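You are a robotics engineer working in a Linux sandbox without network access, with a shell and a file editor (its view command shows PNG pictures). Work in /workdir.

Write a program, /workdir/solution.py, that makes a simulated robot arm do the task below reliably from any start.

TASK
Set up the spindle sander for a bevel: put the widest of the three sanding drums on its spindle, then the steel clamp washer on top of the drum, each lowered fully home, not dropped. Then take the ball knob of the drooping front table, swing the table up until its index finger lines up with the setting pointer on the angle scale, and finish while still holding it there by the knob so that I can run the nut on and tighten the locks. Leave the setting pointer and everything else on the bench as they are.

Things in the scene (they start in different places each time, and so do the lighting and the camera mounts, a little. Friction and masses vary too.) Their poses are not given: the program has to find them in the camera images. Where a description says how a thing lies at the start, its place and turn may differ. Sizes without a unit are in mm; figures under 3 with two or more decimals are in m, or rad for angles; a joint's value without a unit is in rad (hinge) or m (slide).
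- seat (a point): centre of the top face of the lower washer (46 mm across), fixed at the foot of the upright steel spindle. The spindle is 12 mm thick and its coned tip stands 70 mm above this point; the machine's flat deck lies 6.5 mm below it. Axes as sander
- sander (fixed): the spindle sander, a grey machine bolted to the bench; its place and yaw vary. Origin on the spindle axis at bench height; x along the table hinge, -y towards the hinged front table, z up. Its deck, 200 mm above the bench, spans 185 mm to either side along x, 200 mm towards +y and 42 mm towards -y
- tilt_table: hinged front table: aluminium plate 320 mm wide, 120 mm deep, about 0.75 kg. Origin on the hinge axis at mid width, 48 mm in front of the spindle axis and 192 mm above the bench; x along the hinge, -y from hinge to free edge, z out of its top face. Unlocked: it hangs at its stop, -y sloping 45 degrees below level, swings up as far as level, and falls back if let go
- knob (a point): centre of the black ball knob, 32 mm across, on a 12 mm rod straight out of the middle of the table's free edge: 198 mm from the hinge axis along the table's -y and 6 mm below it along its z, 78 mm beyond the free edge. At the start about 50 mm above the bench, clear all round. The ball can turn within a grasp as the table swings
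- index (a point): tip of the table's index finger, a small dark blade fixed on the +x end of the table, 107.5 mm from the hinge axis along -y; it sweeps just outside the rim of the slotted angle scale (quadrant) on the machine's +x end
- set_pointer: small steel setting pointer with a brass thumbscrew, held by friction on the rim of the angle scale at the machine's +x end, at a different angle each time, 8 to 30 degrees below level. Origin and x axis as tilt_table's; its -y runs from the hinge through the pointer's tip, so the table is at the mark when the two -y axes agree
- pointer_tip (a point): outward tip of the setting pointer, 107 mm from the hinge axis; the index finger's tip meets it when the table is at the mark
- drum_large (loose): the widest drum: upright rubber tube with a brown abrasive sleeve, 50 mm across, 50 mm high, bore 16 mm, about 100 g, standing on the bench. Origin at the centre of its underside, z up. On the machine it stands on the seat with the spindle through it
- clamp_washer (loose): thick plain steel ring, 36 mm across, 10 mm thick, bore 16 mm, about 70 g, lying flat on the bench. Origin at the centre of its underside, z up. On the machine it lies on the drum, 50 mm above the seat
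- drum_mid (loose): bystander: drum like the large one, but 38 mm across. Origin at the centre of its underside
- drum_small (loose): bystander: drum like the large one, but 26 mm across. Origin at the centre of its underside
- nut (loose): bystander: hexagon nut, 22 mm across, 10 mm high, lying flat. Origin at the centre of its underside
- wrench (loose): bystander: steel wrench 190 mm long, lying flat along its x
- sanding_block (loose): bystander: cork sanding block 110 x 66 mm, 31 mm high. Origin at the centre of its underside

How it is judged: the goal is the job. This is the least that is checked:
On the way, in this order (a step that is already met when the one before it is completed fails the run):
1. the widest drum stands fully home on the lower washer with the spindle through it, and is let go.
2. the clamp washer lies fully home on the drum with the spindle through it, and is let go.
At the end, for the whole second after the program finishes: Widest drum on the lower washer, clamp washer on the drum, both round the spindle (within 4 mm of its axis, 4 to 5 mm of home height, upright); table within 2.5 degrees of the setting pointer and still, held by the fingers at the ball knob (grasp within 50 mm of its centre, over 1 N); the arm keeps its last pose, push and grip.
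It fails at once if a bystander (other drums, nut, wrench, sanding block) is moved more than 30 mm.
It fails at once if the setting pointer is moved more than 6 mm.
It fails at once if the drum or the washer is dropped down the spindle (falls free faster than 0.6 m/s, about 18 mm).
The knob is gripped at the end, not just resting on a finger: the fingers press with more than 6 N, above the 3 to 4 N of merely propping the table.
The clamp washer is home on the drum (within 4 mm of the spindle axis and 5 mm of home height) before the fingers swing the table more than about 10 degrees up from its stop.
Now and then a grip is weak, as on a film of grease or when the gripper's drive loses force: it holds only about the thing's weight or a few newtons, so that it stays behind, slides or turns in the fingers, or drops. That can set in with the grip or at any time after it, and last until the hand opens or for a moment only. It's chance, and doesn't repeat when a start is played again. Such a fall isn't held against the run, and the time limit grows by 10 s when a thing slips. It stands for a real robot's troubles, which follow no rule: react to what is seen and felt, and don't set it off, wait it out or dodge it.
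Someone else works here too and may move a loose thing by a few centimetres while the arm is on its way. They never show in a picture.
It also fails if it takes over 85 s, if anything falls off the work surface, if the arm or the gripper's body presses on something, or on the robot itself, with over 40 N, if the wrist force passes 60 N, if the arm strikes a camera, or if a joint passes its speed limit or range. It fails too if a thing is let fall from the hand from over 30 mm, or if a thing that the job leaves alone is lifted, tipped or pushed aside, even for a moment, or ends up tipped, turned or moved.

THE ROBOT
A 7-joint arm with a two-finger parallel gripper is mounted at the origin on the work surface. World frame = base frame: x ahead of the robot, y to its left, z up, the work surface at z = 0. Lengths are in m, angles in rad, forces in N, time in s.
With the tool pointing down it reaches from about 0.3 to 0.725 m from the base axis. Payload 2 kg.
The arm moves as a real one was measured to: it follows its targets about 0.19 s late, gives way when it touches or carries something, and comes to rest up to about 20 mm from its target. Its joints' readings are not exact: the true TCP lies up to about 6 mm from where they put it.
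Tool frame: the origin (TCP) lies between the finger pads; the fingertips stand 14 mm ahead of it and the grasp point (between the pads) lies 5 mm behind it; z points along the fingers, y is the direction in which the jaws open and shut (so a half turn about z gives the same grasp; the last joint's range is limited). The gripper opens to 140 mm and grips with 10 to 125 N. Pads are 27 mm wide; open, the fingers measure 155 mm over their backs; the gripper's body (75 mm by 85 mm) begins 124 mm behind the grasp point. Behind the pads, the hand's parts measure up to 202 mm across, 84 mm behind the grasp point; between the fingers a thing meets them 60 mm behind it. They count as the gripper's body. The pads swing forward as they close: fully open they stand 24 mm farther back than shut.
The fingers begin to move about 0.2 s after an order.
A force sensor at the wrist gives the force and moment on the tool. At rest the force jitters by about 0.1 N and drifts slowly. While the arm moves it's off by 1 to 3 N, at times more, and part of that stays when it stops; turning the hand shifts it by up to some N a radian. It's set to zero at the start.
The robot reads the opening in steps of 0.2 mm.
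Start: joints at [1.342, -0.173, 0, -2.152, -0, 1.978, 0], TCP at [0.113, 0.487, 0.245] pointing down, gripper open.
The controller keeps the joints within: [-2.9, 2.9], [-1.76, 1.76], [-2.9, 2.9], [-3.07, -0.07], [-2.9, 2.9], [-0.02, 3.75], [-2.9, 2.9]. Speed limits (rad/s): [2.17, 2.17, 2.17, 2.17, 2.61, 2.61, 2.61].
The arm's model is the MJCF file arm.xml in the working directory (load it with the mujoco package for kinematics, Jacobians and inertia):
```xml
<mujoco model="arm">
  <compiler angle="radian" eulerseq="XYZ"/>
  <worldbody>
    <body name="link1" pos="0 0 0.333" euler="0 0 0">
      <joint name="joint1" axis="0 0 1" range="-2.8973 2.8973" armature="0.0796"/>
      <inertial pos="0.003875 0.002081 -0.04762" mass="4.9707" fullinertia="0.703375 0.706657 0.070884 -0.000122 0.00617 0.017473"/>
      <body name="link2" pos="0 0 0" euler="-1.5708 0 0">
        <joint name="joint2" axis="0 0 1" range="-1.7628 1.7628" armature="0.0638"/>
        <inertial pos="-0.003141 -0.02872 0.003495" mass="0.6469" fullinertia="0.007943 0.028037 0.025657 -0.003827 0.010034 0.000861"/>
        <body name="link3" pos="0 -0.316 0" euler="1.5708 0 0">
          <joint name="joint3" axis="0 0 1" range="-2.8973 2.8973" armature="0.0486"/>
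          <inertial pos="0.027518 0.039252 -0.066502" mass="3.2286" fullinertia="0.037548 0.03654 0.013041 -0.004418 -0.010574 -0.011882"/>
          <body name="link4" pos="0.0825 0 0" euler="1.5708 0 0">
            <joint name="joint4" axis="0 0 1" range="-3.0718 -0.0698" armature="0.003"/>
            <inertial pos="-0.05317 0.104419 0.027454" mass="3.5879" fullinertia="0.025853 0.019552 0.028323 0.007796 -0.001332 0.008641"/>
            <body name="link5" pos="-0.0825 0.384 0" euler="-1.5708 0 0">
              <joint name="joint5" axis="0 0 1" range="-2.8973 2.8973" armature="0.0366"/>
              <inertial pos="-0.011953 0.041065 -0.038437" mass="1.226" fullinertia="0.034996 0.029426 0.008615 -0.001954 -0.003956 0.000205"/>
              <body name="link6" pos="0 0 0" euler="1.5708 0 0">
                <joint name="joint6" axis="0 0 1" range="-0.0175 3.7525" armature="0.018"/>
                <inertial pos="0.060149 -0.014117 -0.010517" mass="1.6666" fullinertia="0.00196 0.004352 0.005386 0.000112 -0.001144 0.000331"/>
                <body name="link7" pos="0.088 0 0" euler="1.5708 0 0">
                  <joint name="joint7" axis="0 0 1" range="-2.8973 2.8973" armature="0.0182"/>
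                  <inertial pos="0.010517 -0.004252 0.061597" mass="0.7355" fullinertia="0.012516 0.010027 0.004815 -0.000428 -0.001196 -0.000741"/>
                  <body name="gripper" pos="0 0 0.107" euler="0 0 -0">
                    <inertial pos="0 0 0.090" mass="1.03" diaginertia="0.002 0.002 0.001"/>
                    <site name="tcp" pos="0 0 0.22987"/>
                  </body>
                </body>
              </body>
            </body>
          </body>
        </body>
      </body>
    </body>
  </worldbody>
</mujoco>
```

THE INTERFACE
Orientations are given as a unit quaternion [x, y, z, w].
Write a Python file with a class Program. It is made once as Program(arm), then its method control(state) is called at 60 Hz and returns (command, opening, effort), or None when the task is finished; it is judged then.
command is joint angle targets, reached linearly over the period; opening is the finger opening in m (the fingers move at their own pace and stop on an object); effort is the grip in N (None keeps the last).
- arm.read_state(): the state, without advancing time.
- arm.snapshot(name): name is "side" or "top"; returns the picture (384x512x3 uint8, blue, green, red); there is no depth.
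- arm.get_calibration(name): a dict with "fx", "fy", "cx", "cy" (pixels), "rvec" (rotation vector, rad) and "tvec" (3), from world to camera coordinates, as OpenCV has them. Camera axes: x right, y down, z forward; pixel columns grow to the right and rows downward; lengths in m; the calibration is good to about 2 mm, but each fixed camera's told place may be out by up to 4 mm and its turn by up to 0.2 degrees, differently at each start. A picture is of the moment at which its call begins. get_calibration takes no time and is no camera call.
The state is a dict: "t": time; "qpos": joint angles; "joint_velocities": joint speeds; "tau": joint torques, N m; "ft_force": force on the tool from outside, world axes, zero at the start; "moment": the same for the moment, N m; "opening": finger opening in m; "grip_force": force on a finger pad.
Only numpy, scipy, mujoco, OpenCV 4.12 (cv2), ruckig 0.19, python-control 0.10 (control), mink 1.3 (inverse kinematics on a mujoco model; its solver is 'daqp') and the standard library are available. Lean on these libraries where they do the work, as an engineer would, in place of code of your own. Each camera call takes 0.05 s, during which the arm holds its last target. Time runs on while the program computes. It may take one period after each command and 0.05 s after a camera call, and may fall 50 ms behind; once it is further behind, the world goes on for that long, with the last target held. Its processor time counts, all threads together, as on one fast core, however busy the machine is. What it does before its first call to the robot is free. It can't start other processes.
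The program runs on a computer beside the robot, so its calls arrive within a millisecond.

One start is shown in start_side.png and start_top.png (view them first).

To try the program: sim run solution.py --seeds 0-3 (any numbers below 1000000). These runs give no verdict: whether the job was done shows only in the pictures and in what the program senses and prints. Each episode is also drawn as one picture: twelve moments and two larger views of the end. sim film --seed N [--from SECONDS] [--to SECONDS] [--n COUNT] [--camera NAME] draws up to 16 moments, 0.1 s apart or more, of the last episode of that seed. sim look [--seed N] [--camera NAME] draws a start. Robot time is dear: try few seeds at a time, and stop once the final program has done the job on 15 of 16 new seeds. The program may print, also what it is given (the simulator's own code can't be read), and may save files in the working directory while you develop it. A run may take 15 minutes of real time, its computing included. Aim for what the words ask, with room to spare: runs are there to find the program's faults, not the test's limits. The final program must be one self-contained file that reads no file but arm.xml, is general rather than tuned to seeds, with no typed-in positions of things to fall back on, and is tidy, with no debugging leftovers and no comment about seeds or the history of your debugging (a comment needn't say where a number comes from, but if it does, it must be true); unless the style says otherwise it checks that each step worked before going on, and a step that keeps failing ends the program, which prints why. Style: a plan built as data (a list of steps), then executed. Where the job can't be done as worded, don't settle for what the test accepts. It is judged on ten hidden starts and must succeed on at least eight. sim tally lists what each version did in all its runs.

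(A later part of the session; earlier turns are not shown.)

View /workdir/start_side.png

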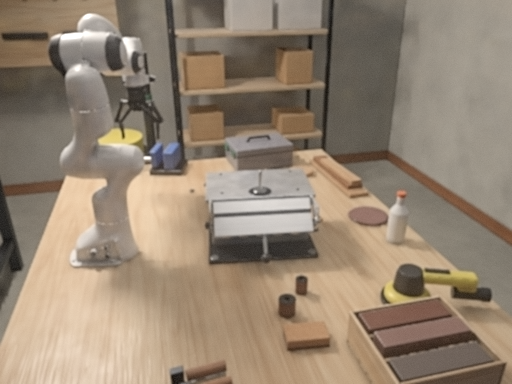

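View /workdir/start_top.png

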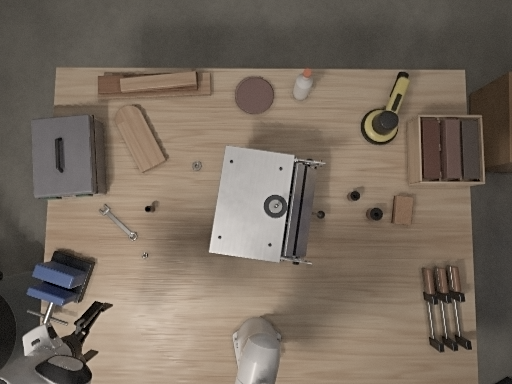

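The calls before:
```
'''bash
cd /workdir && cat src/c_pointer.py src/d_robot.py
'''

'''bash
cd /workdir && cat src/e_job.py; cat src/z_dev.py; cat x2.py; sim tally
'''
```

```text
# ---------------------------------------------------------------- the pointer and the table's angle

# The pointer is two or three pixels across and often nearly the colour of the bench, so every
# angle is weighed by how well "thumbscrew and body here, over wood grain, shadows, the scale and
# its lock knob" explains the pixels (a Gaussian process). The figures of the two looks below were
# fitted to pictures of the machine.
ANGLES = np.radians(np.arange(3, 36.01, 0.25))
POINTER_RANGE = np.radians([8, 30])


@dataclass(frozen=True)
class Shades:
    """Strength of each thing in one colour channel, relative to the bench's colour."""
    noise: tuple        # per pixel, and shared by neighbours
    grain: float
    shadow: float
    scale: tuple        # smooth and rough shading of the angle scale
    lock: float
    means: tuple        # screw, body
    spreads: tuple      # screw: even, across, banded, along; body: even, across


@dataclass(frozen=True)
class PointerLook:
    screw: tuple        # blobs: x, distance from the hinge, then pixel sizes along x and across
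    body: tuple
    lock: tuple
    lock_angle: float   # degrees below level, with the table at its stop
    scale: tuple        # outer face x, rim radius, top z
    blur: float         # pixels, as are the lengths
    grain_lengths: tuple
    lengths: tuple      # of shadows, smooth and rough shading of the scale, and the lock's shading
    error: float        # degrees, from placing the machine in the picture
    shades: list        # brightness; red less blue


FROM_SIDE = PointerLook(
    screw=(0.1849, 0.0995, 1.22, 1.16), body=(0.1783, 0.1011, 1.48, 1.13),
    lock=(0.1798, 0.0799, 1.81, 2.36), lock_angle=42.2, scale=(0.1730, 0.1021, 0.2032), blur=1.94,
    grain_lengths=(26, 13), lengths=(2.79, 2.65, 1.02, 2.02), error=0.66,
    shades=[Shades(noise=(0.0011, 0.00074), grain=0.018, shadow=0.052, scale=(0.24, 0.038), lock=0.61,
                   means=(-0.16, -0.082), spreads=(0.13, 0.085, 0.037, 0.055, 0.11, 0.092)),
            Shades(noise=(0.00086, 0.00098), grain=0.0079, shadow=0.022, scale=(0.1, 0.014), lock=0.23,
                   means=(0.056, 0.03), spreads=(0.042, 0.032, 0.014, 0.023, 0.042, 0.026))])
FROM_TOP = PointerLook(
    screw=(0.1876, 0.0996, 0.78, 0.52), body=(0.1832, 0.0991, 0.46, 0.98),
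    lock=(0.1865, 0.0821, 0.72, 0.48), lock_angle=37.9, scale=(0.1734, 0.1018, 0.1939), blur=1.94,
    grain_lengths=(145, 2.8), lengths=(4.70, 2.23, 0.63, 1.42), error=2.24,
    shades=[Shades(noise=(0.005, 0.0057), grain=0.044, shadow=0.031, scale=(0.43, 0.26), lock=0.92,
                   means=(-0.26, 0.0042), spreads=(0.54, 0.47, 0.73, 0.3, 0.24, 0.033)),
            Shades(noise=(0.0023, 0.0023), grain=0.014, shadow=0.017, scale=(0.18, 0.077), lock=0.26,
                   means=(0.13, 0.0071), spreads=(0.14, 0.14, 0.22, 0.083, 0.071, 0.022))])


def scale_arc(sander, x, radius, angles):
    angles = np.atleast_1d(angles)
    return sander.world(HINGE + np.c_[np.full(len(angles), x), -radius * np.cos(angles), -radius * np.sin(angles)])


def beyond_scale(camera, sander, pixels, x, radius, top):
    """How many pixels each pixel lies outside the outline of the angle scale."""
    corners = [[x, -0.045, top], [x, HINGE[1] - radius, top], [x - 0.05, -0.045, top], [x - 0.05, -0.045, 0.1]]
    solid = np.vstack([scale_arc(sander, x, radius, np.radians(np.arange(0, 56, 5))), sander.world(corners)])
    sides = ConvexHull(camera.project(solid)).equations
    return (pixels @ sides[:, :2].T + sides[:, 2]).max(1)


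def weigh_pointer(camera, image, sander, look):
    """Log-likelihood of each of ANGLES, from a picture with the table at its stop."""
    track = scale_arc(sander, 0.186, 0.1, ANGLES)
    middle = track[len(track) // 2]
    pixels = (np.round(camera.project(middle)) + grid(spread(16, 1), spread(16, 1), [0])[:, :2]).astype(int)
    beyond = beyond_scale(camera, sander, pixels, 0.175, 0.103, 0.198)
    used = (cdist(pixels, camera.project(track)).min(1) < 4.5) & (beyond > -1)
    pixels, colours = pixels[used], image[pixels[used, 1], pixels[used, 0]].astype(float)
    colours /= np.median(colours[beyond[used] > 2], axis=0)
    channels = (colours.mean(1) - 1, colours[:, 2] - colours[:, 0])

    def picture_axes(point, direction):
        along = camera.project(point + 0.001 * direction) - camera.project(point)
        return np.array([along, [-along[1], along[0]]]).T / np.linalg.norm(along)

    def blob(x, radius, length, width, angles=ANGLES):
        offsets = pixels - camera.project(scale_arc(sander, x, radius, angles))[:, None]
        u, v = np.moveaxis(offsets @ picture_axes(middle, sander.axes[:, 0]) / [length, width], -1, 0)
        return np.exp(-(u * u + v * v) / 2), u, v

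    (screw, u, v), (body, _, w) = blob(*look.screw), blob(*look.body)
    shapes = np.stack([screw, screw * v, screw * (v * v - 1), screw * u, body, body * w], axis=1)
    scale = ndtr(-beyond_scale(camera, sander, pixels, *look.scale) / look.blur)
    lock = blob(*look.lock, np.radians(look.lock_angle))[0][0] * (1 - scale)
    behind = camera.position + (middle - camera.position) * camera.position[2] / (camera.position[2] - middle[2])
    in_grain = pixels @ picture_axes(behind, np.array([0, 1, 0])) / look.grain_lengths
    near, shadow, smooth, rough, on_lock = (np.exp(-cdist(pixels, pixels, "sqeuclidean") / 2 / length ** 2)
                                            for length in (1, *look.lengths))
    total = 0
    for values, s in zip(channels, look.shades):
        clutter = (0.001 + s.noise[0] ** 2 * np.eye(len(pixels)) + s.noise[1] ** 2 * near
                   + s.grain ** 2 * np.exp(-cdist(in_grain, in_grain)) + s.shadow ** 2 * shadow
                   + np.outer(scale, scale) * (s.scale[0] ** 2 * (1 + smooth) + s.scale[1] ** 2 * rough)
                   + np.outer(lock, lock) * s.lock ** 2 * on_lock)
        whiten = np.linalg.inv(np.linalg.cholesky(clutter)).T
        rest = (values - s.means[0] * screw - s.means[1] * body) @ whiten
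        free = (shapes * np.array(s.spreads)[:, None]) @ whiten
        strength, modes = np.linalg.eigh(free @ free.transpose(0, 2, 1))
        explained = ((free @ rest[..., None]) * modes).sum(1) ** 2
        level = np.exp(np.linspace(-1.6, 2.4, 15))[:, None]     # the clutter's strength varies by scene
        variance = strength + level[..., None]
        misfit = (((rest ** 2).sum(1) - (explained / variance).sum(2)) / level + np.log(variance).sum(2)
                  + (len(pixels) - len(s.spreads)) * np.log(level) + (np.log(level) / 0.7) ** 2)
        total = total + logsumexp(-misfit / 2, axis=0)
    chance = np.exp(total - total.max())
    width = np.radians(look.error) / (ANGLES[1] - ANGLES[0])
    return np.log(gaussian_filter1d(chance, width, mode="constant") + 0.03 * chance.mean())


def pointer_angle(weights):
    """The angle most likely to be within two degrees of the pointer, and how likely that is."""
    chance = np.exp(weights - weights.max()) * (abs(ANGLES - POINTER_RANGE.mean()) <= np.ptp(POINTER_RANGE) / 2 + 1e-6)
    near = (abs(ANGLES[:, None] - ANGLES) <= np.radians(2.01)) * chance / chance.sum()
    best = near[near.sum(1).argmax()]
    return best @ ANGLES / best.sum(), best.sum()


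def slot_places(camera, image, sander, xs, angle):
    """Table y at which the dark slot shows, at each x, if the table is taken to be at this angle."""
    step = 0.0005
    ys = SLOT_Y + spread(0.022, step)
    points = sander.on_table(grid(xs, ys, [TABLE_FACE]), angle).reshape(len(xs), -1, 3)
    profile = cv2.GaussianBlur(camera.sample(image.mean(2), points, cv2.INTER_CUBIC), (0, 0), 4, sigmaY=1.5)
    darkest = profile[:, 5:-5].argmin(1) + 5
    a, b, c = (profile[np.arange(len(xs)), darkest + i] for i in (-1, 0, 1))
    return ys[darkest] + step / 2 * np.clip((a - c) / (a - 2 * b + c + 1e-9), -1, 1)


def align_side(camera, image, sander):
    """Shift the side camera's image centre so that the slot and the dark ring show where they should."""
    xs, out, shifts = np.linspace(-0.14, 0.14, 57), compass(60), spread(0.014, 0.00025)
    out = out[abs(out[:, 0]) > 0.8]
    centres = grid(shifts, [0], [DECK_Z])[:, None]
    for _ in range(3):
        slot = np.polyval(np.polyfit(xs, slot_places(camera, image, sander, xs, STOP_ANGLE), 1), 0.17)
        seen, told = camera.project(sander.on_table(grid([0.17], [slot, SLOT_Y], [TABLE_FACE])))
        camera.centre[1] += seen[1] - told[1]
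        deck, ring = (camera.sample(image.mean(2), sander.world(centres + (THROAT_RADIUS + r) * out),
                                    cv2.INTER_CUBIC).mean(1) for r in (0.007, -0.007))
        seen, told = camera.project(sander.world(grid([shifts[(deck - ring).argmax()], 0], [0], [DECK_Z])))
        camera.centre[0] += seen[0] - told[0]


def table_angle(camera, image, at_stop, sander, guess):
    """The table's angle, from its slot and its free edge at the end that the hand does not hide."""
    xs, angles = np.linspace(-0.145, -0.07, 24), np.linspace(-0.1, STOP_ANGLE + 0.1, 40)

    def row(y, z, angle):
        return camera.project(sander.on_table([xs.mean(), y, z], angle))[1]

    def slot_row(picture, angle):
        return row(np.median(slot_places(camera, picture, sander, xs, angle)), TABLE_FACE, angle)

    # The front face mirrors the bench, so it is browner than the top face.
    ys = LIP_Y + spread(0.024, 0.0005)
    points = sander.on_table(grid(xs, ys, [LIP_Z]), guess).reshape(len(xs), -1, 3)
    blue, _, red = camera.sample(image, points, cv2.INTER_CUBIC).mean(0).T
    browning = -gaussian_filter1d(red - blue * red[-8:].sum() / blue[-8:].sum(), 2, order=1)
    lip_row = row(ys[20 + browning[20:-20].argmax()], LIP_Z, guess)
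    shift = slot_row(at_stop, STOP_ANGLE) - row(SLOT_Y, TABLE_FACE, STOP_ANGLE)
    readings = ((slot_row(image, guess), SLOT_Y, TABLE_FACE), (lip_row, LIP_Y, LIP_Z))
    return np.mean([np.interp(seen - shift, [row(y, z, a) for a in angles], angles) for seen, y, z in readings])


# ---------------------------------------------------------------- the arm

# A pose is (x, y, z, yaw, tilt): the point between the shut fingertips, the hand's turn about
# the vertical, and its lean about the line along which the jaws move.
TIP_AHEAD = 0.014
PAD_HALF, PAD_THICKNESS = 0.0135, 0.0075
FAST = (0.5, 1.6, 1.7)          # speed, acceleration, turning speed
CARRY = (0.48, 1.4, 1.7)
NEAR = (0.12, 0.8, 1.0)
LOWER = (0.035, 0.5, 1.0)
FEEL = (0.018, 0.4, 1.0)
BUMP_FORCE = 16.0
JOINT_SPEED = np.array([1.45, 0.95, 1.2, 0.95, 1.2, 1.2, 1.7])     # what the arm follows closely
# The arm's outline as a chain of balls: (link, centre, radius).
ARM_BALLS = [("link2", (0, 0, 0), 0.13), ("link3", (0, 0, -0.08), 0.08), ("link4", (0, 0, 0), 0.125),
             ("link5", (0, 0, -0.25), 0.075), ("link5", (0, 0.075, -0.13), 0.055),
             ("link5", (0, 0.075, 0), 0.065), ("link6", (0, 0, 0), 0.065), ("link6", (0.088, 0.04, 0), 0.06),
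             ("link7", (0, 0, 0.09), 0.055), ("link7", (0.04, 0.04, 0.08), 0.04)]


def hand_axes(yaw, tilt):
    return turn("z", yaw) @ np.diag([1.0, -1.0, -1.0]) @ turn("y", tilt)


def within_reach(pose):
    """The pose, drawn in along x if the arm could only get there with a nearly straight elbow."""
    wrist = pose[:3] - 0.351 * hand_axes(*pose[3:])[:, 2]
    radius = 0.088 + np.sqrt(0.668 ** 2 - (wrist[2] - 0.333) ** 2)
    excess = wrist[0] - np.sqrt(max(radius ** 2 - wrist[1] ** 2, 0))
    return pose - [max(excess, 0), 0, 0, 0, 0]


def at_height(pose, z):
    return np.r_[pose[:2], z, pose[3:]]


def pad_setback(opening):
    """How far the pads stand behind their shut position; they swing on 100 mm links."""
    return 0.1 - np.sqrt(0.1 ** 2 - (opening / 2 - 0.005) ** 2)


def hand_outline(opening):
    """Points on the hand's outside, in its own axes, from the point between the shut fingertips."""
    pad, knuckle = opening / 2 + PAD_THICKNESS, 0.064 + 0.27 * opening
    sections = [(0.0, PAD_HALF, pad), (0.035, PAD_HALF, pad + 0.004), (0.07, 0.016, pad + 0.018),
                (0.103, 0.02, knuckle), (0.143, 0.0375, 0.064), (0.175, 0.0375, 0.064),
                (0.205, 0.0375, 0.0425), (0.24, 0.045, 0.045), (0.28, 0.05, 0.05)]
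    return np.vstack([grid([-x, x], [-y, 0, y] if back > 0.11 else [-y, y], [-back])
                      for back, x, y in sections])


class Servo:
    """Makes the soft, sticky joints follow a reference closely.

    The arm's own impedance law, its delay and its joint friction were fitted to logged motion.
    """

    JOINT_STIFFNESS = np.diag([40, 30, 50, 25, 35, 25, 10])
    JOINT_DAMPING = np.diag([4, 6, 5, 5, 3, 2, 1])
    FLANGE_STIFFNESS, FLANGE_DAMPING = np.repeat([400, 15], 3), np.repeat([37, 2], 3)
    FRICTION = np.array([0.93, 0.93, 0.8, 0.95, 0.83, 0.75, 0.53])

    def __init__(self, model, q):
        self.model, self.data = model, mujoco.MjData(model)
        self.history = deque([q] * 7, 7)        # its oldest two entries are due now
        self.integral = np.zeros(7)

    def command(self, reference, q, speed):
        past = self.history
        past.append(reference)
        acceleration = np.clip((past[-1] - 2 * past[-2] + past[-3]) / DT ** 2, -12, 12)
        velocity = (past[-1] - past[-2]) / DT + acceleration * DT / 2
        error = (past[0] + past[1]) / 2 - q
        coming_error = error + 0.07 * ((past[1] - past[0]) / DT - speed)

        self.data.qpos[:] = reference
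        mujoco.mj_forward(self.model, self.data)
        jacobian, inertial = np.zeros((6, 7)), np.zeros(7)
        mujoco.mj_jacBody(self.model, self.data, jacobian[:3], jacobian[3:], self.model.body("gripper").id)
        mujoco.mj_mulM(self.model, self.data, inertial, acceleration)
        stiffness = jacobian.T * self.FLANGE_STIFFNESS @ jacobian + self.JOINT_STIFFNESS
        damping = jacobian.T * self.FLANGE_DAMPING @ jacobian + self.JOINT_DAMPING

        self.integral = np.clip(self.integral + 2.2 * DT * stiffness @ error, -9, 9)
        sliding = np.clip((velocity + 10 * coming_error) / 0.005, -1, 1)
        torque = inertial + damping @ velocity + 0.88 * self.FRICTION * sliding + self.integral
        return reference + np.linalg.solve(stiffness, torque) + 0.6 * coming_error


class Robot:
    """Motions are generators that yield one command per control period."""

    def __init__(self, model, state):
        self.model, self.data = model, mujoco.MjData(model)
        self.forces = deque(maxlen=12)
        self.sense(state)
        self.reference, self.trial = (mink.Configuration(model, state["qpos"].copy()) for _ in range(2))
        self.hand_task = mink.FrameTask("tcp", "site", position_cost=1.0, orientation_cost=0.5)
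        self.elbow_task = mink.PostureTask(model, cost=[0, 0, 0.01, 0, 0, 0, 0], gain=0.02)
        self.elbow_task.set_target(np.zeros(7))
        self.limits = [mink.ConfigurationLimit(model, min_distance_from_limits=0.06)]
        self.planner, self.path, self.step = ruckig.Ruckig(5, DT), ruckig.InputParameter(5), ruckig.OutputParameter(5)
        self.path.synchronization = ruckig.Synchronization.Phase
        axes = self.data.site("tcp").xmat.reshape(3, 3)
        self.path.current_position = [*self.tip, np.arctan2(axes[1, 0], axes[0, 0]), 0.0]
        self.aim(self.pose, NEAR)
        self.servo = Servo(model, self.joints_for(self.pose, self.reference))
        self.jaws, self.effort = state["opening"], 40.0
        self.held_width = None      # set while a thing is expected between the fingers
        self.min_grip = 0.0         # the least grip force that will do for it
        self.last_opening = self.jaws
        self.force_zero = np.zeros(3)

    def sense(self, state):
        self.state = state
        self.data.qpos[:] = state["qpos"]
        mujoco.mj_kinematics(self.model, self.data)
        site = self.data.site("tcp")
        self.tip = site.xpos + TIP_AHEAD * site.xmat.reshape(3, 3)[:, 2]
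        # Sideways force at the fingertips shows far more cleanly in the moment than in the force.
        lever, vertical = self.tip - self.data.body("link7").xpos, state["ft_force"][2] * UP
        self.forces.append(np.cross(state["moment"] - np.cross(lever, vertical), UP) / lever[2] + vertical)

    @property
    def pose(self):
        """The pose being commanded; `tip` is the measured position."""
        return np.array(self.path.current_position)

    def force(self, periods=3):
        return np.mean(list(self.forces)[-periods:], axis=0) - self.force_zero

    def zero_force(self):
        self.force_zero = self.force_zero + self.force(6)

    def solids(self, pose=None):
        """Rough convex hulls of the arm, now or at a pose, to tell what it hides from the top camera."""
        data = self.data
        if pose is not None:
            self.trial.update(self.state["qpos"])
            self.joints_for(pose, self.trial, 8)
            data = self.trial.data
        balls = []
        for name, centre, radius in ARM_BALLS:
            body = data.body(name)
            balls.append(body.xpos + body.xmat.reshape(3, 3) @ centre + radius * compass(12))
        site = data.site("tcp")
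        hand = site.xpos + (hand_outline(self.jaws) + TIP_AHEAD * UP) @ site.xmat.reshape(3, 3).T
        return [hand] + [np.vstack(pair) for pair in zip(balls, balls[1:])]

    def aim(self, pose, pace):
        speed, acceleration, turning = pace
        self.path.target_position = list(pose)
        self.path.max_velocity = [speed] * 3 + [turning, 0.6]
        self.path.max_acceleration = [acceleration] * 3 + [5.0, 2.0]
        self.path.max_jerk = [12.0] * 3 + [30.0, 12.0]
        self.arrived = False

    def shift(self, offset):
        """Displace the motion in progress, and its goal."""
        offset = np.r_[offset, 0, 0]
        self.path.current_position = list(self.pose + offset)
        self.path.target_position = list(self.path.target_position + offset)

    def joints_for(self, pose, configuration, rounds=2):
        axes = hand_axes(*pose[3:])
        self.hand_task.set_target(mink.SE3.from_rotation_and_translation(
            mink.SO3.from_matrix(axes), pose[:3] - TIP_AHEAD * axes[:, 2]))
        for _ in range(rounds):
            velocity = mink.solve_ik(configuration, [self.hand_task, self.elbow_task], DT, "daqp",
                                     damping=1e-5, limits=self.limits)
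            configuration.integrate_inplace(velocity, DT)
        return configuration.q

    def tick(self):
        self.arrived = self.planner.update(self.path, self.step) == ruckig.Result.Finished
        self.step.pass_to_input(self.path)
        before = self.reference.q
        haste = (abs(self.joints_for(self.pose, self.reference) - before) / JOINT_SPEED / DT).max()
        # The path's clock is slowed while a joint would have to go too fast.
        self.planner.delta_time = min(DT, self.planner.delta_time / max(haste, 0.96))
        target = self.servo.command(self.reference.q, self.state["qpos"], self.state["joint_velocities"])
        yield target, self.jaws, self.effort
        if self.held_width and self.state["opening"] < self.held_width - 0.005:
            self.held_width = None
            raise StepFailed("it slipped out of the fingers")
        if self.held_width and self.state["grip_force"] < self.min_grip:
            raise StepFailed("the grip has gone weak")

    def wait(self, seconds):
        for _ in range(round(seconds / DT)):
            yield from self.tick()

    def settle(self, tolerance=0.001, patience=0.6):
        calm = 0
        for _ in range(round(patience / DT)):
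            yield from self.tick()
            calm = calm + 1 if self.arrived and abs(self.state["joint_velocities"]).max() < 0.03 else 0
            if calm >= 6 and np.linalg.norm(self.tip - self.pose[:3]) < tolerance:
                return

    def move(self, pose, pace, blend=0.0, bump=BUMP_FORCE):
        """Head for the pose; hand over to the next move within `blend` of it. Fails on a bump."""
        self.aim(pose, pace)
        before = self.force(8)
        while not self.arrived and np.linalg.norm((self.pose - pose) * [1, 1, 1, 0.15, 0.3]) >= blend:
            yield from self.tick()
            if np.linalg.norm(self.force(4) - before) > bump:
                self.aim(np.r_[self.tip, self.pose[3:]], FAST)
                raise StepFailed("the hand bumped into something")

    def move_to(self, point, pace, **options):
        yield from self.move(np.r_[point, self.path.target_position[3:]], pace, **options)

    def probe(self, point, pace, threshold=3.0, yielding=False):
        """Move until something pushes back. Returns the measured tip position then, or None.

        A yielding probe gives way sideways, so that a cone or a bore can guide it.
        """
        direction = (point - self.pose[:3]) / np.linalg.norm(point - self.pose[:3])
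        self.aim(np.r_[point, self.pose[3:]], pace)
        overtime = 0.0
        while overtime < 0.2:
            yield from self.tick()
            overtime += DT * self.arrived
            force = self.force()
            if -force @ direction > threshold or np.linalg.norm(force) > threshold + 8:
                contact, here = self.tip, self.pose
                here[:3] += direction * ((contact - here[:3]) @ direction)
                self.aim(here, FAST)
                return contact
            if yielding:
                self.give_way(force - direction * (force @ direction))
        return None

    def give_way(self, force):
        size = np.linalg.norm(force)
        if size > 0.4:
            self.shift(force / size * min(0.002 * (size - 0.4), 0.012) * DT)

    def open(self, opening):
        self.held_width, self.jaws = None, opening
        for _ in range(60):
            yield from self.tick()
            if abs(self.state["opening"] - opening) < 0.002:
                return

    def grip(self, width, effort):
        """Shut the fingers, giving way along the jaws, and check that they hold this width."""
        self.last_opening, self.jaws, self.effort = self.jaws, 0.0, effort
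        along = hand_axes(*self.pose[3:])[:, 1]
        openings = deque(maxlen=8)
        for count in range(90):
            yield from self.tick()
            self.give_way(along * (self.force() @ along))
            openings.append(self.state["opening"])
            if count > 30 and np.ptp(openings) < 0.0003:
                break
        if not -0.007 < openings[-1] - width < 0.002:
            raise StepFailed(f"the fingers shut to {openings[-1] * 1000:.0f} mm, not {width * 1000:.0f} mm")
        self.held_width, self.min_grip = openings[-1], effort / 4
```

```text
# ---------------------------------------------------------------- the job

TRAVEL_Z = 0.30         # fingertip height that clears the spindle and all that stands on the bench
LOOK_Z = 0.12           # fingertip height for the last look before a grasp on the bench
ABOVE_THINGS = 0.075    # fingertip height, above the surface, that clears the loose things
PART_GRIP, KNOB_GRIP = 45.0, 60.0
SWING_SPEED = 0.4
SAG = np.radians(0.5)   # the arm gives this much under the table's weight
SPARE_PLACE = (0.0, 0.12, 0.0)      # on the deck, for setting a part down to grip it afresh


def plan_grasp(sander, distance, foot, radius, tip_z, yaws, tilts):
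    """The (pose, opening) round a round thing that leaves the hand the most room."""
    best = (-np.inf, None, None)
    for gap in (0.009, 0.013, 0.018):
        opening = 2 * (radius + gap)
        sweep = np.linspace(radius, opening / 2 + PAD_THICKNESS, 4)
        pads = grid([-PAD_HALF, 0, PAD_HALF], np.r_[sweep, -sweep], [0])
        for tilt in tilts:
            axes = np.array([hand_axes(yaw, tilt).T for yaw in yaws])
            tips = foot + tip_z * UP
            hand = tips + hand_outline(opening) @ axes
            above = hand[..., 2] > foot[2] + 0.03
            machine = np.where(above, sander.clearance(hand), 1) if foot[2] < DECK_Z else 1 + 0 * above
            room = np.c_[distance(tips + pads @ axes).min(1), machine.min(1) - 0.003, np.full(len(yaws), gap)]
            score = -np.exp(-room / 0.006).sum(1) - 0.5 * abs(tilt) - 0.004 * abs(yaws - np.median(yaws))
            if score.max() > best[0]:
                best = (score.max(), np.r_[tips, yaws[score.argmax()], tilt], opening, room[score.argmax()])
    log("grasp", best)
    return best[1:3]


class Job:
    """The steps of the plan, and what they have found out."""

    def __init__(self, arm, robot):
        self.arm, self.robot = arm, robot
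        self.top, self.side = Camera(arm.get_calibration("top"), TOP_ZOOM), Camera(arm.get_calibration("side"))
        self.sander = self.view = self.first_picture = None
        self.bare_seat = None           # brightness of the lower washer against the dark ring
        self.pointer_weights = None     # evidence on the pointer's angle from the first pictures
        self.mark = None                # the pointer's angle
        self.at_stop = None             # side picture with the knob in hand and the table at its stop
        self.seen_error = 0.0           # how far off the mark the camera last saw the held table
        self.seen = {}                  # part -> (foot, clutter map) from the latest look at it
        self.lifted, self.mounted = set(), set()    # parts that have been picked up; that are home
        self.correction = np.zeros(3)   # where the arm feels the spindle, less where the camera saw it
        self.held = self.hang = None    # the part last gripped, and how far it hangs below the fingertips
        self.along_pads = None          # direction in which that grasp could not centre it
        self.touches = []               # (direction, offset) pairs from which the correction is solved
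        self.spindle_aside = 0.0        # the spindle's x in the sander's frame, as the arm feels it
        self.knob_offset = None         # fingertips less knob centre, while the knob is held

    # Looking.

    def picture(self, name, frames):
        return np.mean([self.arm.snapshot(name) for _ in range(frames)], axis=0, dtype=np.float32)

    def steel_on_spindle(self, image, height):
        """How much brighter than the dark ring the top camera sees a washer at this height."""
        light, out = lightness(image), compass(24)
        washer, ring = (np.median(self.top.sample(light, self.sander.world(r * out + z * UP)))
                        for r, z in ((0.013, height), (0.035, DECK_Z)))
        return washer - ring

    def is_home(self, part, image):
        share = self.steel_on_spindle(image, part.home_z + part.height) / self.bare_seat
        log("share", part.name, share, self.bare_seat)
        return share < 0.4 if part is DRUM else share > 0.4

    def note(self, part, view):
        """Record the part's place and its surroundings, if it shows in the view."""
        foot = view.find(part, self.seen.get(part, [None])[0])
        if foot is None:
            return False
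        taken, hidden = view.clutter(part, foot)
        if part in self.seen and self.seen[part][0][2] == foot[2]:
            log("moved", (foot - self.seen[part][0]) * 1000)
            taken |= hidden & self.seen[part][1]
        self.seen[part], self.view = (foot, taken), view
        return True

    def look_for(self, part):
        """Look from above. True if the part is on the bench or the deck, or turns out to be home."""
        yield from self.robot.settle(0.003)
        image, solids = self.picture("top", 2), self.robot.solids()
        if part is WASHER: self.is_home(DRUM, image)
        spindle_hidden = self.top.sample(self.top.cover(IMAGE_SHAPE, solids), self.sander.world([[0, 0, TIP_Z]])).any()
        if part in self.lifted and not spindle_hidden and self.is_home(part, image):
            self.mounted.add(part)
            return True
        return (self.note(part, TopView(self.top, image, self.sander, solids)) or part in self.lifted
                and self.note(part, TopView(self.top, image, self.sander, solids, self.first_picture)))

    # Getting about.

    def rise(self, height, pace=FAST, bump=BUMP_FORCE):
        """Go straight up out of the clutter, and on up to the height."""
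        start = self.robot.pose
        if start[2] < ABOVE_THINGS:
            yield from self.robot.move(at_height(start, LOOK_Z), pace, blend=LOOK_Z - ABOVE_THINGS, bump=bump)
        if start[2] < height - 0.015:
            yield from self.robot.move(within_reach(at_height(start, height)), pace,
                                       blend=min(0.04, (height - start[2]) / 4), bump=bump)

    def travel(self, pose, pace=FAST, height=TRAVEL_Z):
        """Go up, across and down to the pose."""
        robot, height = self.robot, max(height, pose[2])
        yield from self.rise(height, pace)
        start, end = robot.pose, within_reach(at_height(pose, height))
        # A long crossing is bent away from the base, where it would make the joints race.
        middle = (start + end) / 2
        if np.linalg.norm(middle[:2]) < 0.42 and np.linalg.norm(start[:2] - end[:2]) > 0.3:
            middle[:3] = *(0.47 * middle[:2] / np.linalg.norm(middle[:2])), height
            yield from robot.move(middle, pace, blend=0.1)
        yield from robot.move(end, pace, blend=0.015)
        yield from robot.move(pose, pace)

    def approach(self, pose):
        """Go straight to a nearby pose if the machine is not in the way, else over the top."""
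        way = np.linspace(self.robot.pose, pose, 8)
        outline = hand_outline(max(self.robot.jaws, self.robot.state["opening"]))
        room = [self.sander.clearance(p[:3] + outline @ hand_axes(*p[3:]).T).min() for p in way]
        if min(room) >= min(0.02, room[0], room[-1]) - 0.002 and np.linalg.norm(way[0, :2] - pose[:2]) < 0.2:
            yield from self.robot.move(pose, FAST)
        else:
            yield from self.travel(pose)

    def lookout(self, pose):
        """The nearest pose to a grasp from which the arm leaves the place in view of the top camera."""
        around = pose[:3] + np.vstack([0.05 * compass(12), 0.05 * compass(12) + DRUM.height * UP])
        outline = hand_outline(self.robot.jaws) @ hand_axes(*pose[3:]).T
        radius, azimuth = np.linalg.norm(pose[:2]), np.arctan2(pose[1], pose[0])
        height = TRAVEL_Z if pose[2] else LOOK_Z
        outward = np.sign(azimuth)
        best = (np.inf, within_reach(at_height(pose, TRAVEL_Z)))
        for step in np.arange(0.03, 0.31, 0.03):
            for aside, back in ((0.7, 0.7), (1, 0), (0, 1)):
                r, a = max(radius - back * step, 0.36), azimuth + outward * aside * step / radius
                point = np.array([r * np.cos(a), r * np.sin(a), height])
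                far_out = abs(point[1]) > max(0.48, abs(pose[1]))       # where tall things stand
                if far_out or self.sander.clearance(point + outline).min() < 0.02:
                    continue
                trial = within_reach(np.r_[point, pose[3:]])
                mask = self.top.cover(IMAGE_SHAPE, self.robot.solids(trial))
                hidden = self.top.sample(mask, around).mean()
                if hidden == 0:
                    return trial
                best = min(best, (hidden, trial), key=lambda option: option[0])
        return best[1]

    def grasp_for(self, part):
        foot, taken = self.seen[part]
        azimuth = np.arctan2(foot[1], foot[0])
        yaws = azimuth + np.arange(-0.7, np.pi - 0.7, np.radians(6))
        tilts = np.radians([0, -6, 6, -12, 12])
        return plan_grasp(self.sander, self.view.distances(taken), foot, part.radius, 0.0, yaws, tilts)

    def felt_angle(self):
        """The table's angle, from where the hand is."""
        knob = self.sander.local(self.robot.tip - self.knob_offset) - HINGE
        return np.arctan2(-knob[2], -knob[1]) - np.arctan2(-KNOB[2], -KNOB[1])

    def turn_table(self, goal):
        """Lead the knob along its arc, giving way to any pull across that arc."""
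        robot, angle = self.robot, self.felt_angle()
        slack = np.zeros(3)
        for _ in range(round(4 / DT)):
            angle += np.clip(4 * (goal - angle), -SWING_SPEED, SWING_SPEED) * DT
            tangent = self.sander.axes @ turn("x", angle)[:, 2]
            pull = robot.force(6) - tangent * (robot.force(6) @ tangent)
            slack += pull * 0.0005 * DT * (np.linalg.norm(pull) > 2)
            robot.aim(np.r_[self.sander.on_table(KNOB, angle) + self.knob_offset + slack, robot.pose[3:]], NEAR)
            yield from robot.tick()
            if np.linalg.norm(robot.force(6)) > 25:
                raise StepFailed("the table is jammed")
            if abs(angle - goal) < 0.002:
                break
        yield from robot.settle(0.0008, 1.0)

    # The steps.

    def survey(self):
        yield from self.robot.wait(0.1)
        top, side = self.picture("top", 6), self.picture("side", 16)
        self.sander, self.first_picture = find_sander(self.top, top), top
        self.bare_seat = self.steel_on_spindle(top, SEAT_Z)
        view = TopView(self.top, top, self.sander, self.robot.solids())
        for part in (DRUM, WASHER):
            self.note(part, view)
        align_side(self.side, side, self.sander)
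        self.pointer_weights = (0.6 * weigh_pointer(self.side, side, self.sander, FROM_SIDE)
                                + 0.8 * weigh_pointer(self.top, top, self.sander, FROM_TOP))

    def locate(self, part):
        """Find the part afresh with the hand close by, as it may have been moved or dropped."""
        if part not in self.seen:
            side = 1 if self.robot.pose[1] > -0.15 else -1
            yield from self.travel(np.array([0.2, 0.45 * side, TRAVEL_Z, side + 0.5, 0.0]))
            if not (yield from self.look_for(part)):
                raise StepFailed(f"the {part.name} is not to be seen on the bench or the deck")
            if part in self.mounted:
                return
        pose, self.robot.jaws = self.grasp_for(part)
        yield from self.travel(self.lookout(pose))
        if not (yield from self.look_for(part)):
            del self.seen[part]
            raise StepFailed(f"the {part.name} is no longer where it was seen")

    def pick(self, part):
        """Feel for the surface with the fingers astride the part, then grip it at a known height."""
        robot = self.robot
        pose, opening = self.grasp_for(part)
        level, robot.jaws = pose[2], opening
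        pose[:2] += self.correction[:2]
        above = at_height(pose, level + ABOVE_THINGS)
        if above[0] - within_reach(above)[0] > 0.025:
            raise StepFailed("it is out of reach")
        yield from self.approach(above)
        yield from robot.settle(0.003, 0.3)
        robot.zero_force()
        yield from robot.move_to(np.r_[pose[:2], level + max(0.018, part.height * 0.3)], NEAR, blend=0.003, bump=6)
        contact = yield from robot.probe(np.r_[pose[:2], level - 0.02], LOWER)
        if contact is None:
            raise StepFailed("the fingers found no surface under the part")
        corner = PAD_HALF * abs(np.sin(pose[4]))
        surface = contact[2] + pad_setback(opening) - corner
        log("surface", surface * 1000)
        if surface > level + 0.009:
            raise StepFailed("a finger came down on something")
        height = surface + corner + part.tip_z - pad_setback(2 * part.radius)
        yield from robot.move_to(np.r_[pose[:2], height], NEAR)
        yield from robot.settle(0.0007, 0.4)
        yield from robot.grip(2 * part.radius, PART_GRIP)
        self.held, self.hang, self.along_pads = part, robot.tip[2] - surface, hand_axes(pose[3], 0)[:, 0]
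        self.lifted.add(part)
        log("gripped", robot.state["opening"], robot.state["grip_force"], self.hang, self.seen[part][0], pose)
        yield from robot.move_to(robot.pose[:3] + 0.015 * UP, NEAR, blend=0.003)

    def feel_spindle(self, part):
        """Touch the spindle with the part's side, which tells just where it is to the part."""
        robot, sander = self.robot, self.sander
        aside, behind = sander.axes[:, 0], sander.axes[:, 1]
        reach = part.radius + SPINDLE_RADIUS
        centre = sander.world([self.spindle_aside, self.correction @ behind,
                               part.touch_z + self.hang + self.correction[2]])
        start = centre + (reach + 0.018) * behind
        above = TIP_Z + self.hang + self.correction[2] + 0.015
        yield from self.travel(np.r_[start[:2], above, sander.yaw + np.pi / 2, robot.pose[4]], CARRY, above)
        yield from robot.move_to(start, NEAR, bump=7)

        def touch(side):
            yield from robot.settle(0.002, 0.3)
            robot.zero_force()
            contact = yield from robot.probe(centre + (reach - 0.023) * side, FEEL, 0.9)
            if contact is None:
                raise StepFailed(f"the {part.name} did not meet the spindle")
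            log("touch", sander.local(contact) * 1000, robot.force())
            return contact

        first = yield from touch(behind)
        centre = centre + behind * ((first - centre) @ behind - reach)
        if part is DRUM:
            # The jaws centre the washer just as they centre the drum, so once will do for both.
            wide = reach + 0.014
            yield from robot.move_to(centre + wide * behind, NEAR, blend=0.008)
            yield from robot.move_to(centre + wide * (behind - aside) * 0.85, NEAR, blend=0.012, bump=7)
            yield from robot.move_to(centre - wide * aside, NEAR, bump=7)
            second = yield from touch(-aside)
            chord = (second - first) * [1, 1, 0]
            inward = np.cross(UP, chord) / np.linalg.norm(chord)
            middle = (first + second) / 2 + inward * np.sqrt(max(reach ** 2 - chord @ chord / 4, 0))
            centre = np.r_[middle[:2], centre[2]]
            self.spindle_aside = sander.local(centre)[0]
            self.touches.append((aside, self.spindle_aside))
        # The same camera error that misplaces the spindle also put the part off centre along the pads.
        self.touches.append((behind - self.along_pads, sander.local(centre)[1] - self.along_pads @ self.correction))
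        rows, offsets = (np.array(column) for column in zip(*self.touches))
        self.correction[:2] = np.linalg.solve(rows.T @ rows + 0.4 * np.eye(3), rows.T @ offsets)[:2]
        log("centre", sander.local(centre) * 1000, self.correction * 1000)
        clear = robot.pose[:3] + 0.2 * (robot.tip - centre) * [1, 1, 0]
        yield from robot.move_to(clear, NEAR, blend=0.003)
        yield from robot.move_to(np.r_[clear[:2], above], NEAR, blend=0.006)
        yield from robot.move_to(np.r_[centre[:2], above], NEAR, bump=7)

    def lower(self, part):
        """Slide the part down the spindle until it is home, and let go."""
        robot = self.robot
        yield from robot.settle(0.0008, 0.5)
        robot.zero_force()
        home = part.home_z + self.hang + self.correction[2]
        contact = yield from robot.probe(np.r_[robot.pose[:2], home - 0.012], LOWER, 6.0, yielding=True)
        log("seat", None if contact is None else self.sander.local(contact - home * UP) * 1000, robot.force())
        if contact is not None and contact[2] - home > (0.014 if part is DRUM else 0.007):
            raise StepFailed(f"it stuck {(contact[2] - home) * 1000:.0f} mm above home")
        yield from robot.wait(0.15)
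        yield from robot.open(2 * part.radius + 0.025)
        yield from robot.move_to(np.r_[robot.pose[:2], TRAVEL_Z + 0.01], FAST, blend=0.008)
        if contact is None:
            del self.seen[part]
            raise StepFailed("it was not felt to reach home")
        if part is DRUM:
            self.correction[2] = np.clip(contact[2] - part.home_z - self.hang, -0.004, 0.004)
        self.mounted.add(part)

    def take_knob(self):
        robot, sander = self.robot, self.sander
        knob = sander.on_table(KNOB)
        pose = np.r_[knob + self.correction - 0.022 * UP, sander.yaw + np.pi / 2, 0.0]
        robot.jaws = 2 * KNOB_RADIUS + 0.022
        yield from self.approach(pose + [0, 0, 0.055, 0, 0])
        yield from robot.settle(0.002, 0.4)
        if self.mark is None:
            # The arm now shades the pointer differently, which makes for a second reading.
            self.at_stop = self.picture("side", 12)
            second = weigh_pointer(self.side, self.at_stop, sander, FROM_SIDE)
            self.mark, chance = pointer_angle(self.pointer_weights + 0.6 * second)
            print(f"The pointer is {np.degrees(self.mark):.1f} degrees below level (confidence {chance:.2f}).")
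            log("second", np.degrees(pointer_angle(second)[0]), np.degrees(pointer_angle(self.pointer_weights)[0])); self.is_home(WASHER, self.picture("top", 1))
        robot.zero_force()
        yield from robot.move(pose, NEAR, bump=7)
        yield from robot.settle()
        yield from robot.grip(2 * KNOB_RADIUS, KNOB_GRIP)
        log("knob", robot.state["opening"], robot.state["grip_force"], robot.force(), (robot.tip - pose[:3]) * 1000)
        self.knob_offset = robot.tip - knob

    def swing(self):
        """Swing the table to the mark, then check by camera and by feel that it is held there."""
        robot = self.robot
        yield from self.turn_table(self.mark - SAG)
        seen = table_angle(self.side, self.picture("side", 4), self.at_stop, self.sander, self.mark)
        log("swing", np.degrees([self.mark, self.felt_angle(), seen]), robot.force(8), robot.state["grip_force"])
        yield from robot.wait(0.05)
        if abs(self.felt_angle() - self.mark) > np.radians(1):
            raise StepFailed("the hand stopped short")
        # The same reading after a fresh grip is the camera's error, not a slip.
        error, before, self.seen_error = seen - self.mark, self.seen_error, seen - self.mark
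        if min(abs(error), 3 * abs(error - before)) > np.radians(1.4):
            raise StepFailed(f"the table is {np.degrees(error):.1f} degrees off; the knob may have slid")

    def recover(self):
        """After a failed step, put down whatever is still held and bring the hand up, open."""
        robot = self.robot
        robot.aim(robot.pose, NEAR)
        robot.min_grip = 0
        yield from robot.wait(0.15)
        if robot.held_width and self.knob_offset is not None:
            yield from self.turn_table(STOP_ANGLE)
        elif robot.held_width:
            level = 0.0
            if robot.tip[2] > DECK_Z:
                level, above = DECK_Z, TIP_Z + self.hang + 0.02
                yield from self.travel(np.r_[self.sander.world(SPARE_PLACE)[:2], above, robot.pose[3:]], CARRY, above)
                self.seen.pop(self.held, None)
            if robot.pose[2] > level + self.hang + 0.03:
                yield from robot.move_to(np.r_[robot.pose[:2], level + self.hang + 0.025], NEAR)
            yield from robot.settle(0.003, 0.3)
            robot.zero_force()
            yield from robot.probe(np.r_[robot.pose[:2], level + self.hang - 0.008], LOWER, 4.0)
        self.knob_offset = None
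        yield from robot.open(robot.last_opening)
        yield from self.rise(TRAVEL_Z + 0.02, bump=30)


@dataclass(frozen=True)
class Step:
    name: str
    action: object          # a generator method of Job
    part: Part = None       # the part it works on; the step is skipped once that is home
    retry_from: str = None  # the step to go back to if this one fails; itself by default


def mounting(part):
    start = f"locate the {part.name}"
    return [Step(start, Job.locate, part),
            Step(f"pick up the {part.name}", Job.pick, part, start),
            Step(f"feel for the spindle with the {part.name}", Job.feel_spindle, part, start),
            Step(f"lower the {part.name} home", Job.lower, part, start)]


PLAN = [
    Step("survey the bench", Job.survey),
    *mounting(DRUM),
    *mounting(WASHER),
    Step("take the knob", Job.take_knob),
    Step("swing the table to the mark", Job.swing, retry_from="take the knob"),
]
MAX_FAILURES = 4        # of any one step


def execute(plan, job):
    """Run the steps in order; after a failure, recover and go back to the step named for it."""
    names = [step.name for step in plan]
    failures, index, upset = Counter(), 0, False
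    while index < len(plan):
        step = plan[index]
        try:
            if upset:
                yield from job.recover()
                upset = False
            log(step.name)
            if step.part not in job.mounted:
                yield from step.action(job, *([step.part] if step.part else []))
            index += 1
        except StepFailed as why:
            failures[step.name] += 1
            print(f"{job.robot.state['t']:.1f} s: could not {step.name}: {why}.")
            if failures[step.name] >= MAX_FAILURES:
                print("Giving up: that step keeps failing.")
                return
            index, upset = names.index(step.retry_from or step.name), True
    print("Drum and washer are home; holding the table at the mark.")


class Program:
    def __init__(self, arm):
        self.arm = arm
        self.model = mujoco.MjModel.from_xml_path("arm.xml")
        self.robot = self.commands = None

    def control(self, state):
        if self.robot is None:
            self.robot = Robot(self.model, state)
            self.commands = execute(PLAN, Job(self.arm, self.robot))
        self.robot.sense(state)
        return next(self.commands, None)


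import pickle
LOG = dict(states=[], pics=[], msgs=[]); NOW = [None]
np.set_printoptions(precision=3, suppress=True, linewidth=200)
def log(*a):
    t = NOW[0].robot.state["t"]
    LOG["msgs"].append((t, a)); print("%.1f" % t, *a)
_P = Program
_pic = Job.picture
def _picture(self, name, frames):
    im = _pic(self, name, frames); r = self.robot
    LOG["pics"].append((r.state["t"], name, im.astype("f2"), r.state["qpos"], r.solids())); LOG["job"] = dict(sander=self.sander and (*self.sander.origin[:2], self.sander.yaw), mark=self.mark)
    return im
Job.picture = _picture
class Program(_P):
    def control(self, state):
        NOW[0] = self
        try:
            out = super().control(state)
        except Exception:
            import traceback; traceback.print_exc(file=__import__("sys").stdout); out = None
        r = self.robot
        LOG["states"].append(dict(state, tip=r.tip, pose=r.pose, zero=r.force_zero, I=r.servo.integral))
        if out is None or state["t"] > 84:
            LOG["cal"] = {n: self.arm.get_calibration(n) for n in ("top", "side")}
            k = int(abs(LOG["cal"]["top"]["tvec"][0]) * 1e8); print("ID", k)
            pickle.dump(LOG, open(f"data/r_{k}.pk", "wb")); return None
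        return out

_tick=Robot.tick;INJ=dict(done=set())
def tick(self):
    job=INJ.get('job');k=int(abs(job.top.shift[0])*1e8)%1000 if job else 0
    if job and self.held_width and job.knob_offset is None and job.held not in INJ['done']:
        p=job.sander.local(self.tip)
        if COND(job.held,p): INJ['done'].add(job.held);INJ['n']=25;log('INJECT',p)
    for c in _tick(self):
        if INJ.get('n',0)>0: INJ['n']-=1;c=(c[0],.056 if job.held is DRUM else .042,c[2]) if INJ['n']>16 else c
        yield c
Robot.tick=tick
_i=Job.__init__
def init(s,*a): _i(s,*a);INJ['job']=s
Job.__init__=init
COND=lambda part,p: p[2]>.25 and (abs(p[1])<.25 if part is DRUM else abs(p[1])<.06 and p[2]<.275)
version 1, grab.py: 4 runs, on seeds 0-3; peak wrist force 0 N, highest fall 0 mm, largest shift of a thing to be left alone 0 mm
version 2, grab.py: 24 runs, on seeds 4-27; peak wrist force 0 N, highest fall 0 mm, largest shift of a thing to be left alone 0 mm
version 3, t1.py: 1 runs, on seeds 8; peak wrist force 2 N, highest fall 0 mm, largest shift of a thing to be left alone 0 mm
version 4, dev.py: 1 runs, on seeds 5; peak wrist force 6 N, highest fall 0 mm, largest shift of a thing to be left alone 0 mm
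version 5, dev.py: 1 runs, on seeds 5; peak wrist force 8 N, highest fall 0 mm, largest shift of a thing to be left alone 0 mm
version 6, dev.py: 1 runs, on seeds 5; peak wrist force 10 N, highest fall 0 mm, largest shift of a thing to be left alone 0 mm
version 7, grab.py: 28 runs, on seeds 28-55; peak wrist force 0 N, highest fall 0 mm, largest shift of a thing to be left alone 0 mm
version 8, dev.py: 4 runs, on seeds 8,11,14-15; peak wrist force 6 N, highest fall 0 mm, largest shift of a thing to be left alone 0 mm
version 9, dev.py: 4 runs, on seeds 3,7,14,23; peak wrist force 25 N, highest fall 0 mm, largest shift of a thing to be left alone 0 mm
version 10, dev.py: 4 runs, on seeds 3-4,14,23; peak wrist force 39 N, highest fall 0 mm, largest shift of a thing to be left alone 0 mm
version 11, dev.py: 3 runs, on seeds 4,8,12; peak wrist force 11 N, highest fall 261 mm, largest shift of a thing to be left alone 4 mm
version 12, dev.py: 8 runs, on seeds 100-107; peak wrist force 14 N, highest fall 0 mm, largest shift of a thing to be left alone 0 mm
The program as it stands hasn't run.
```

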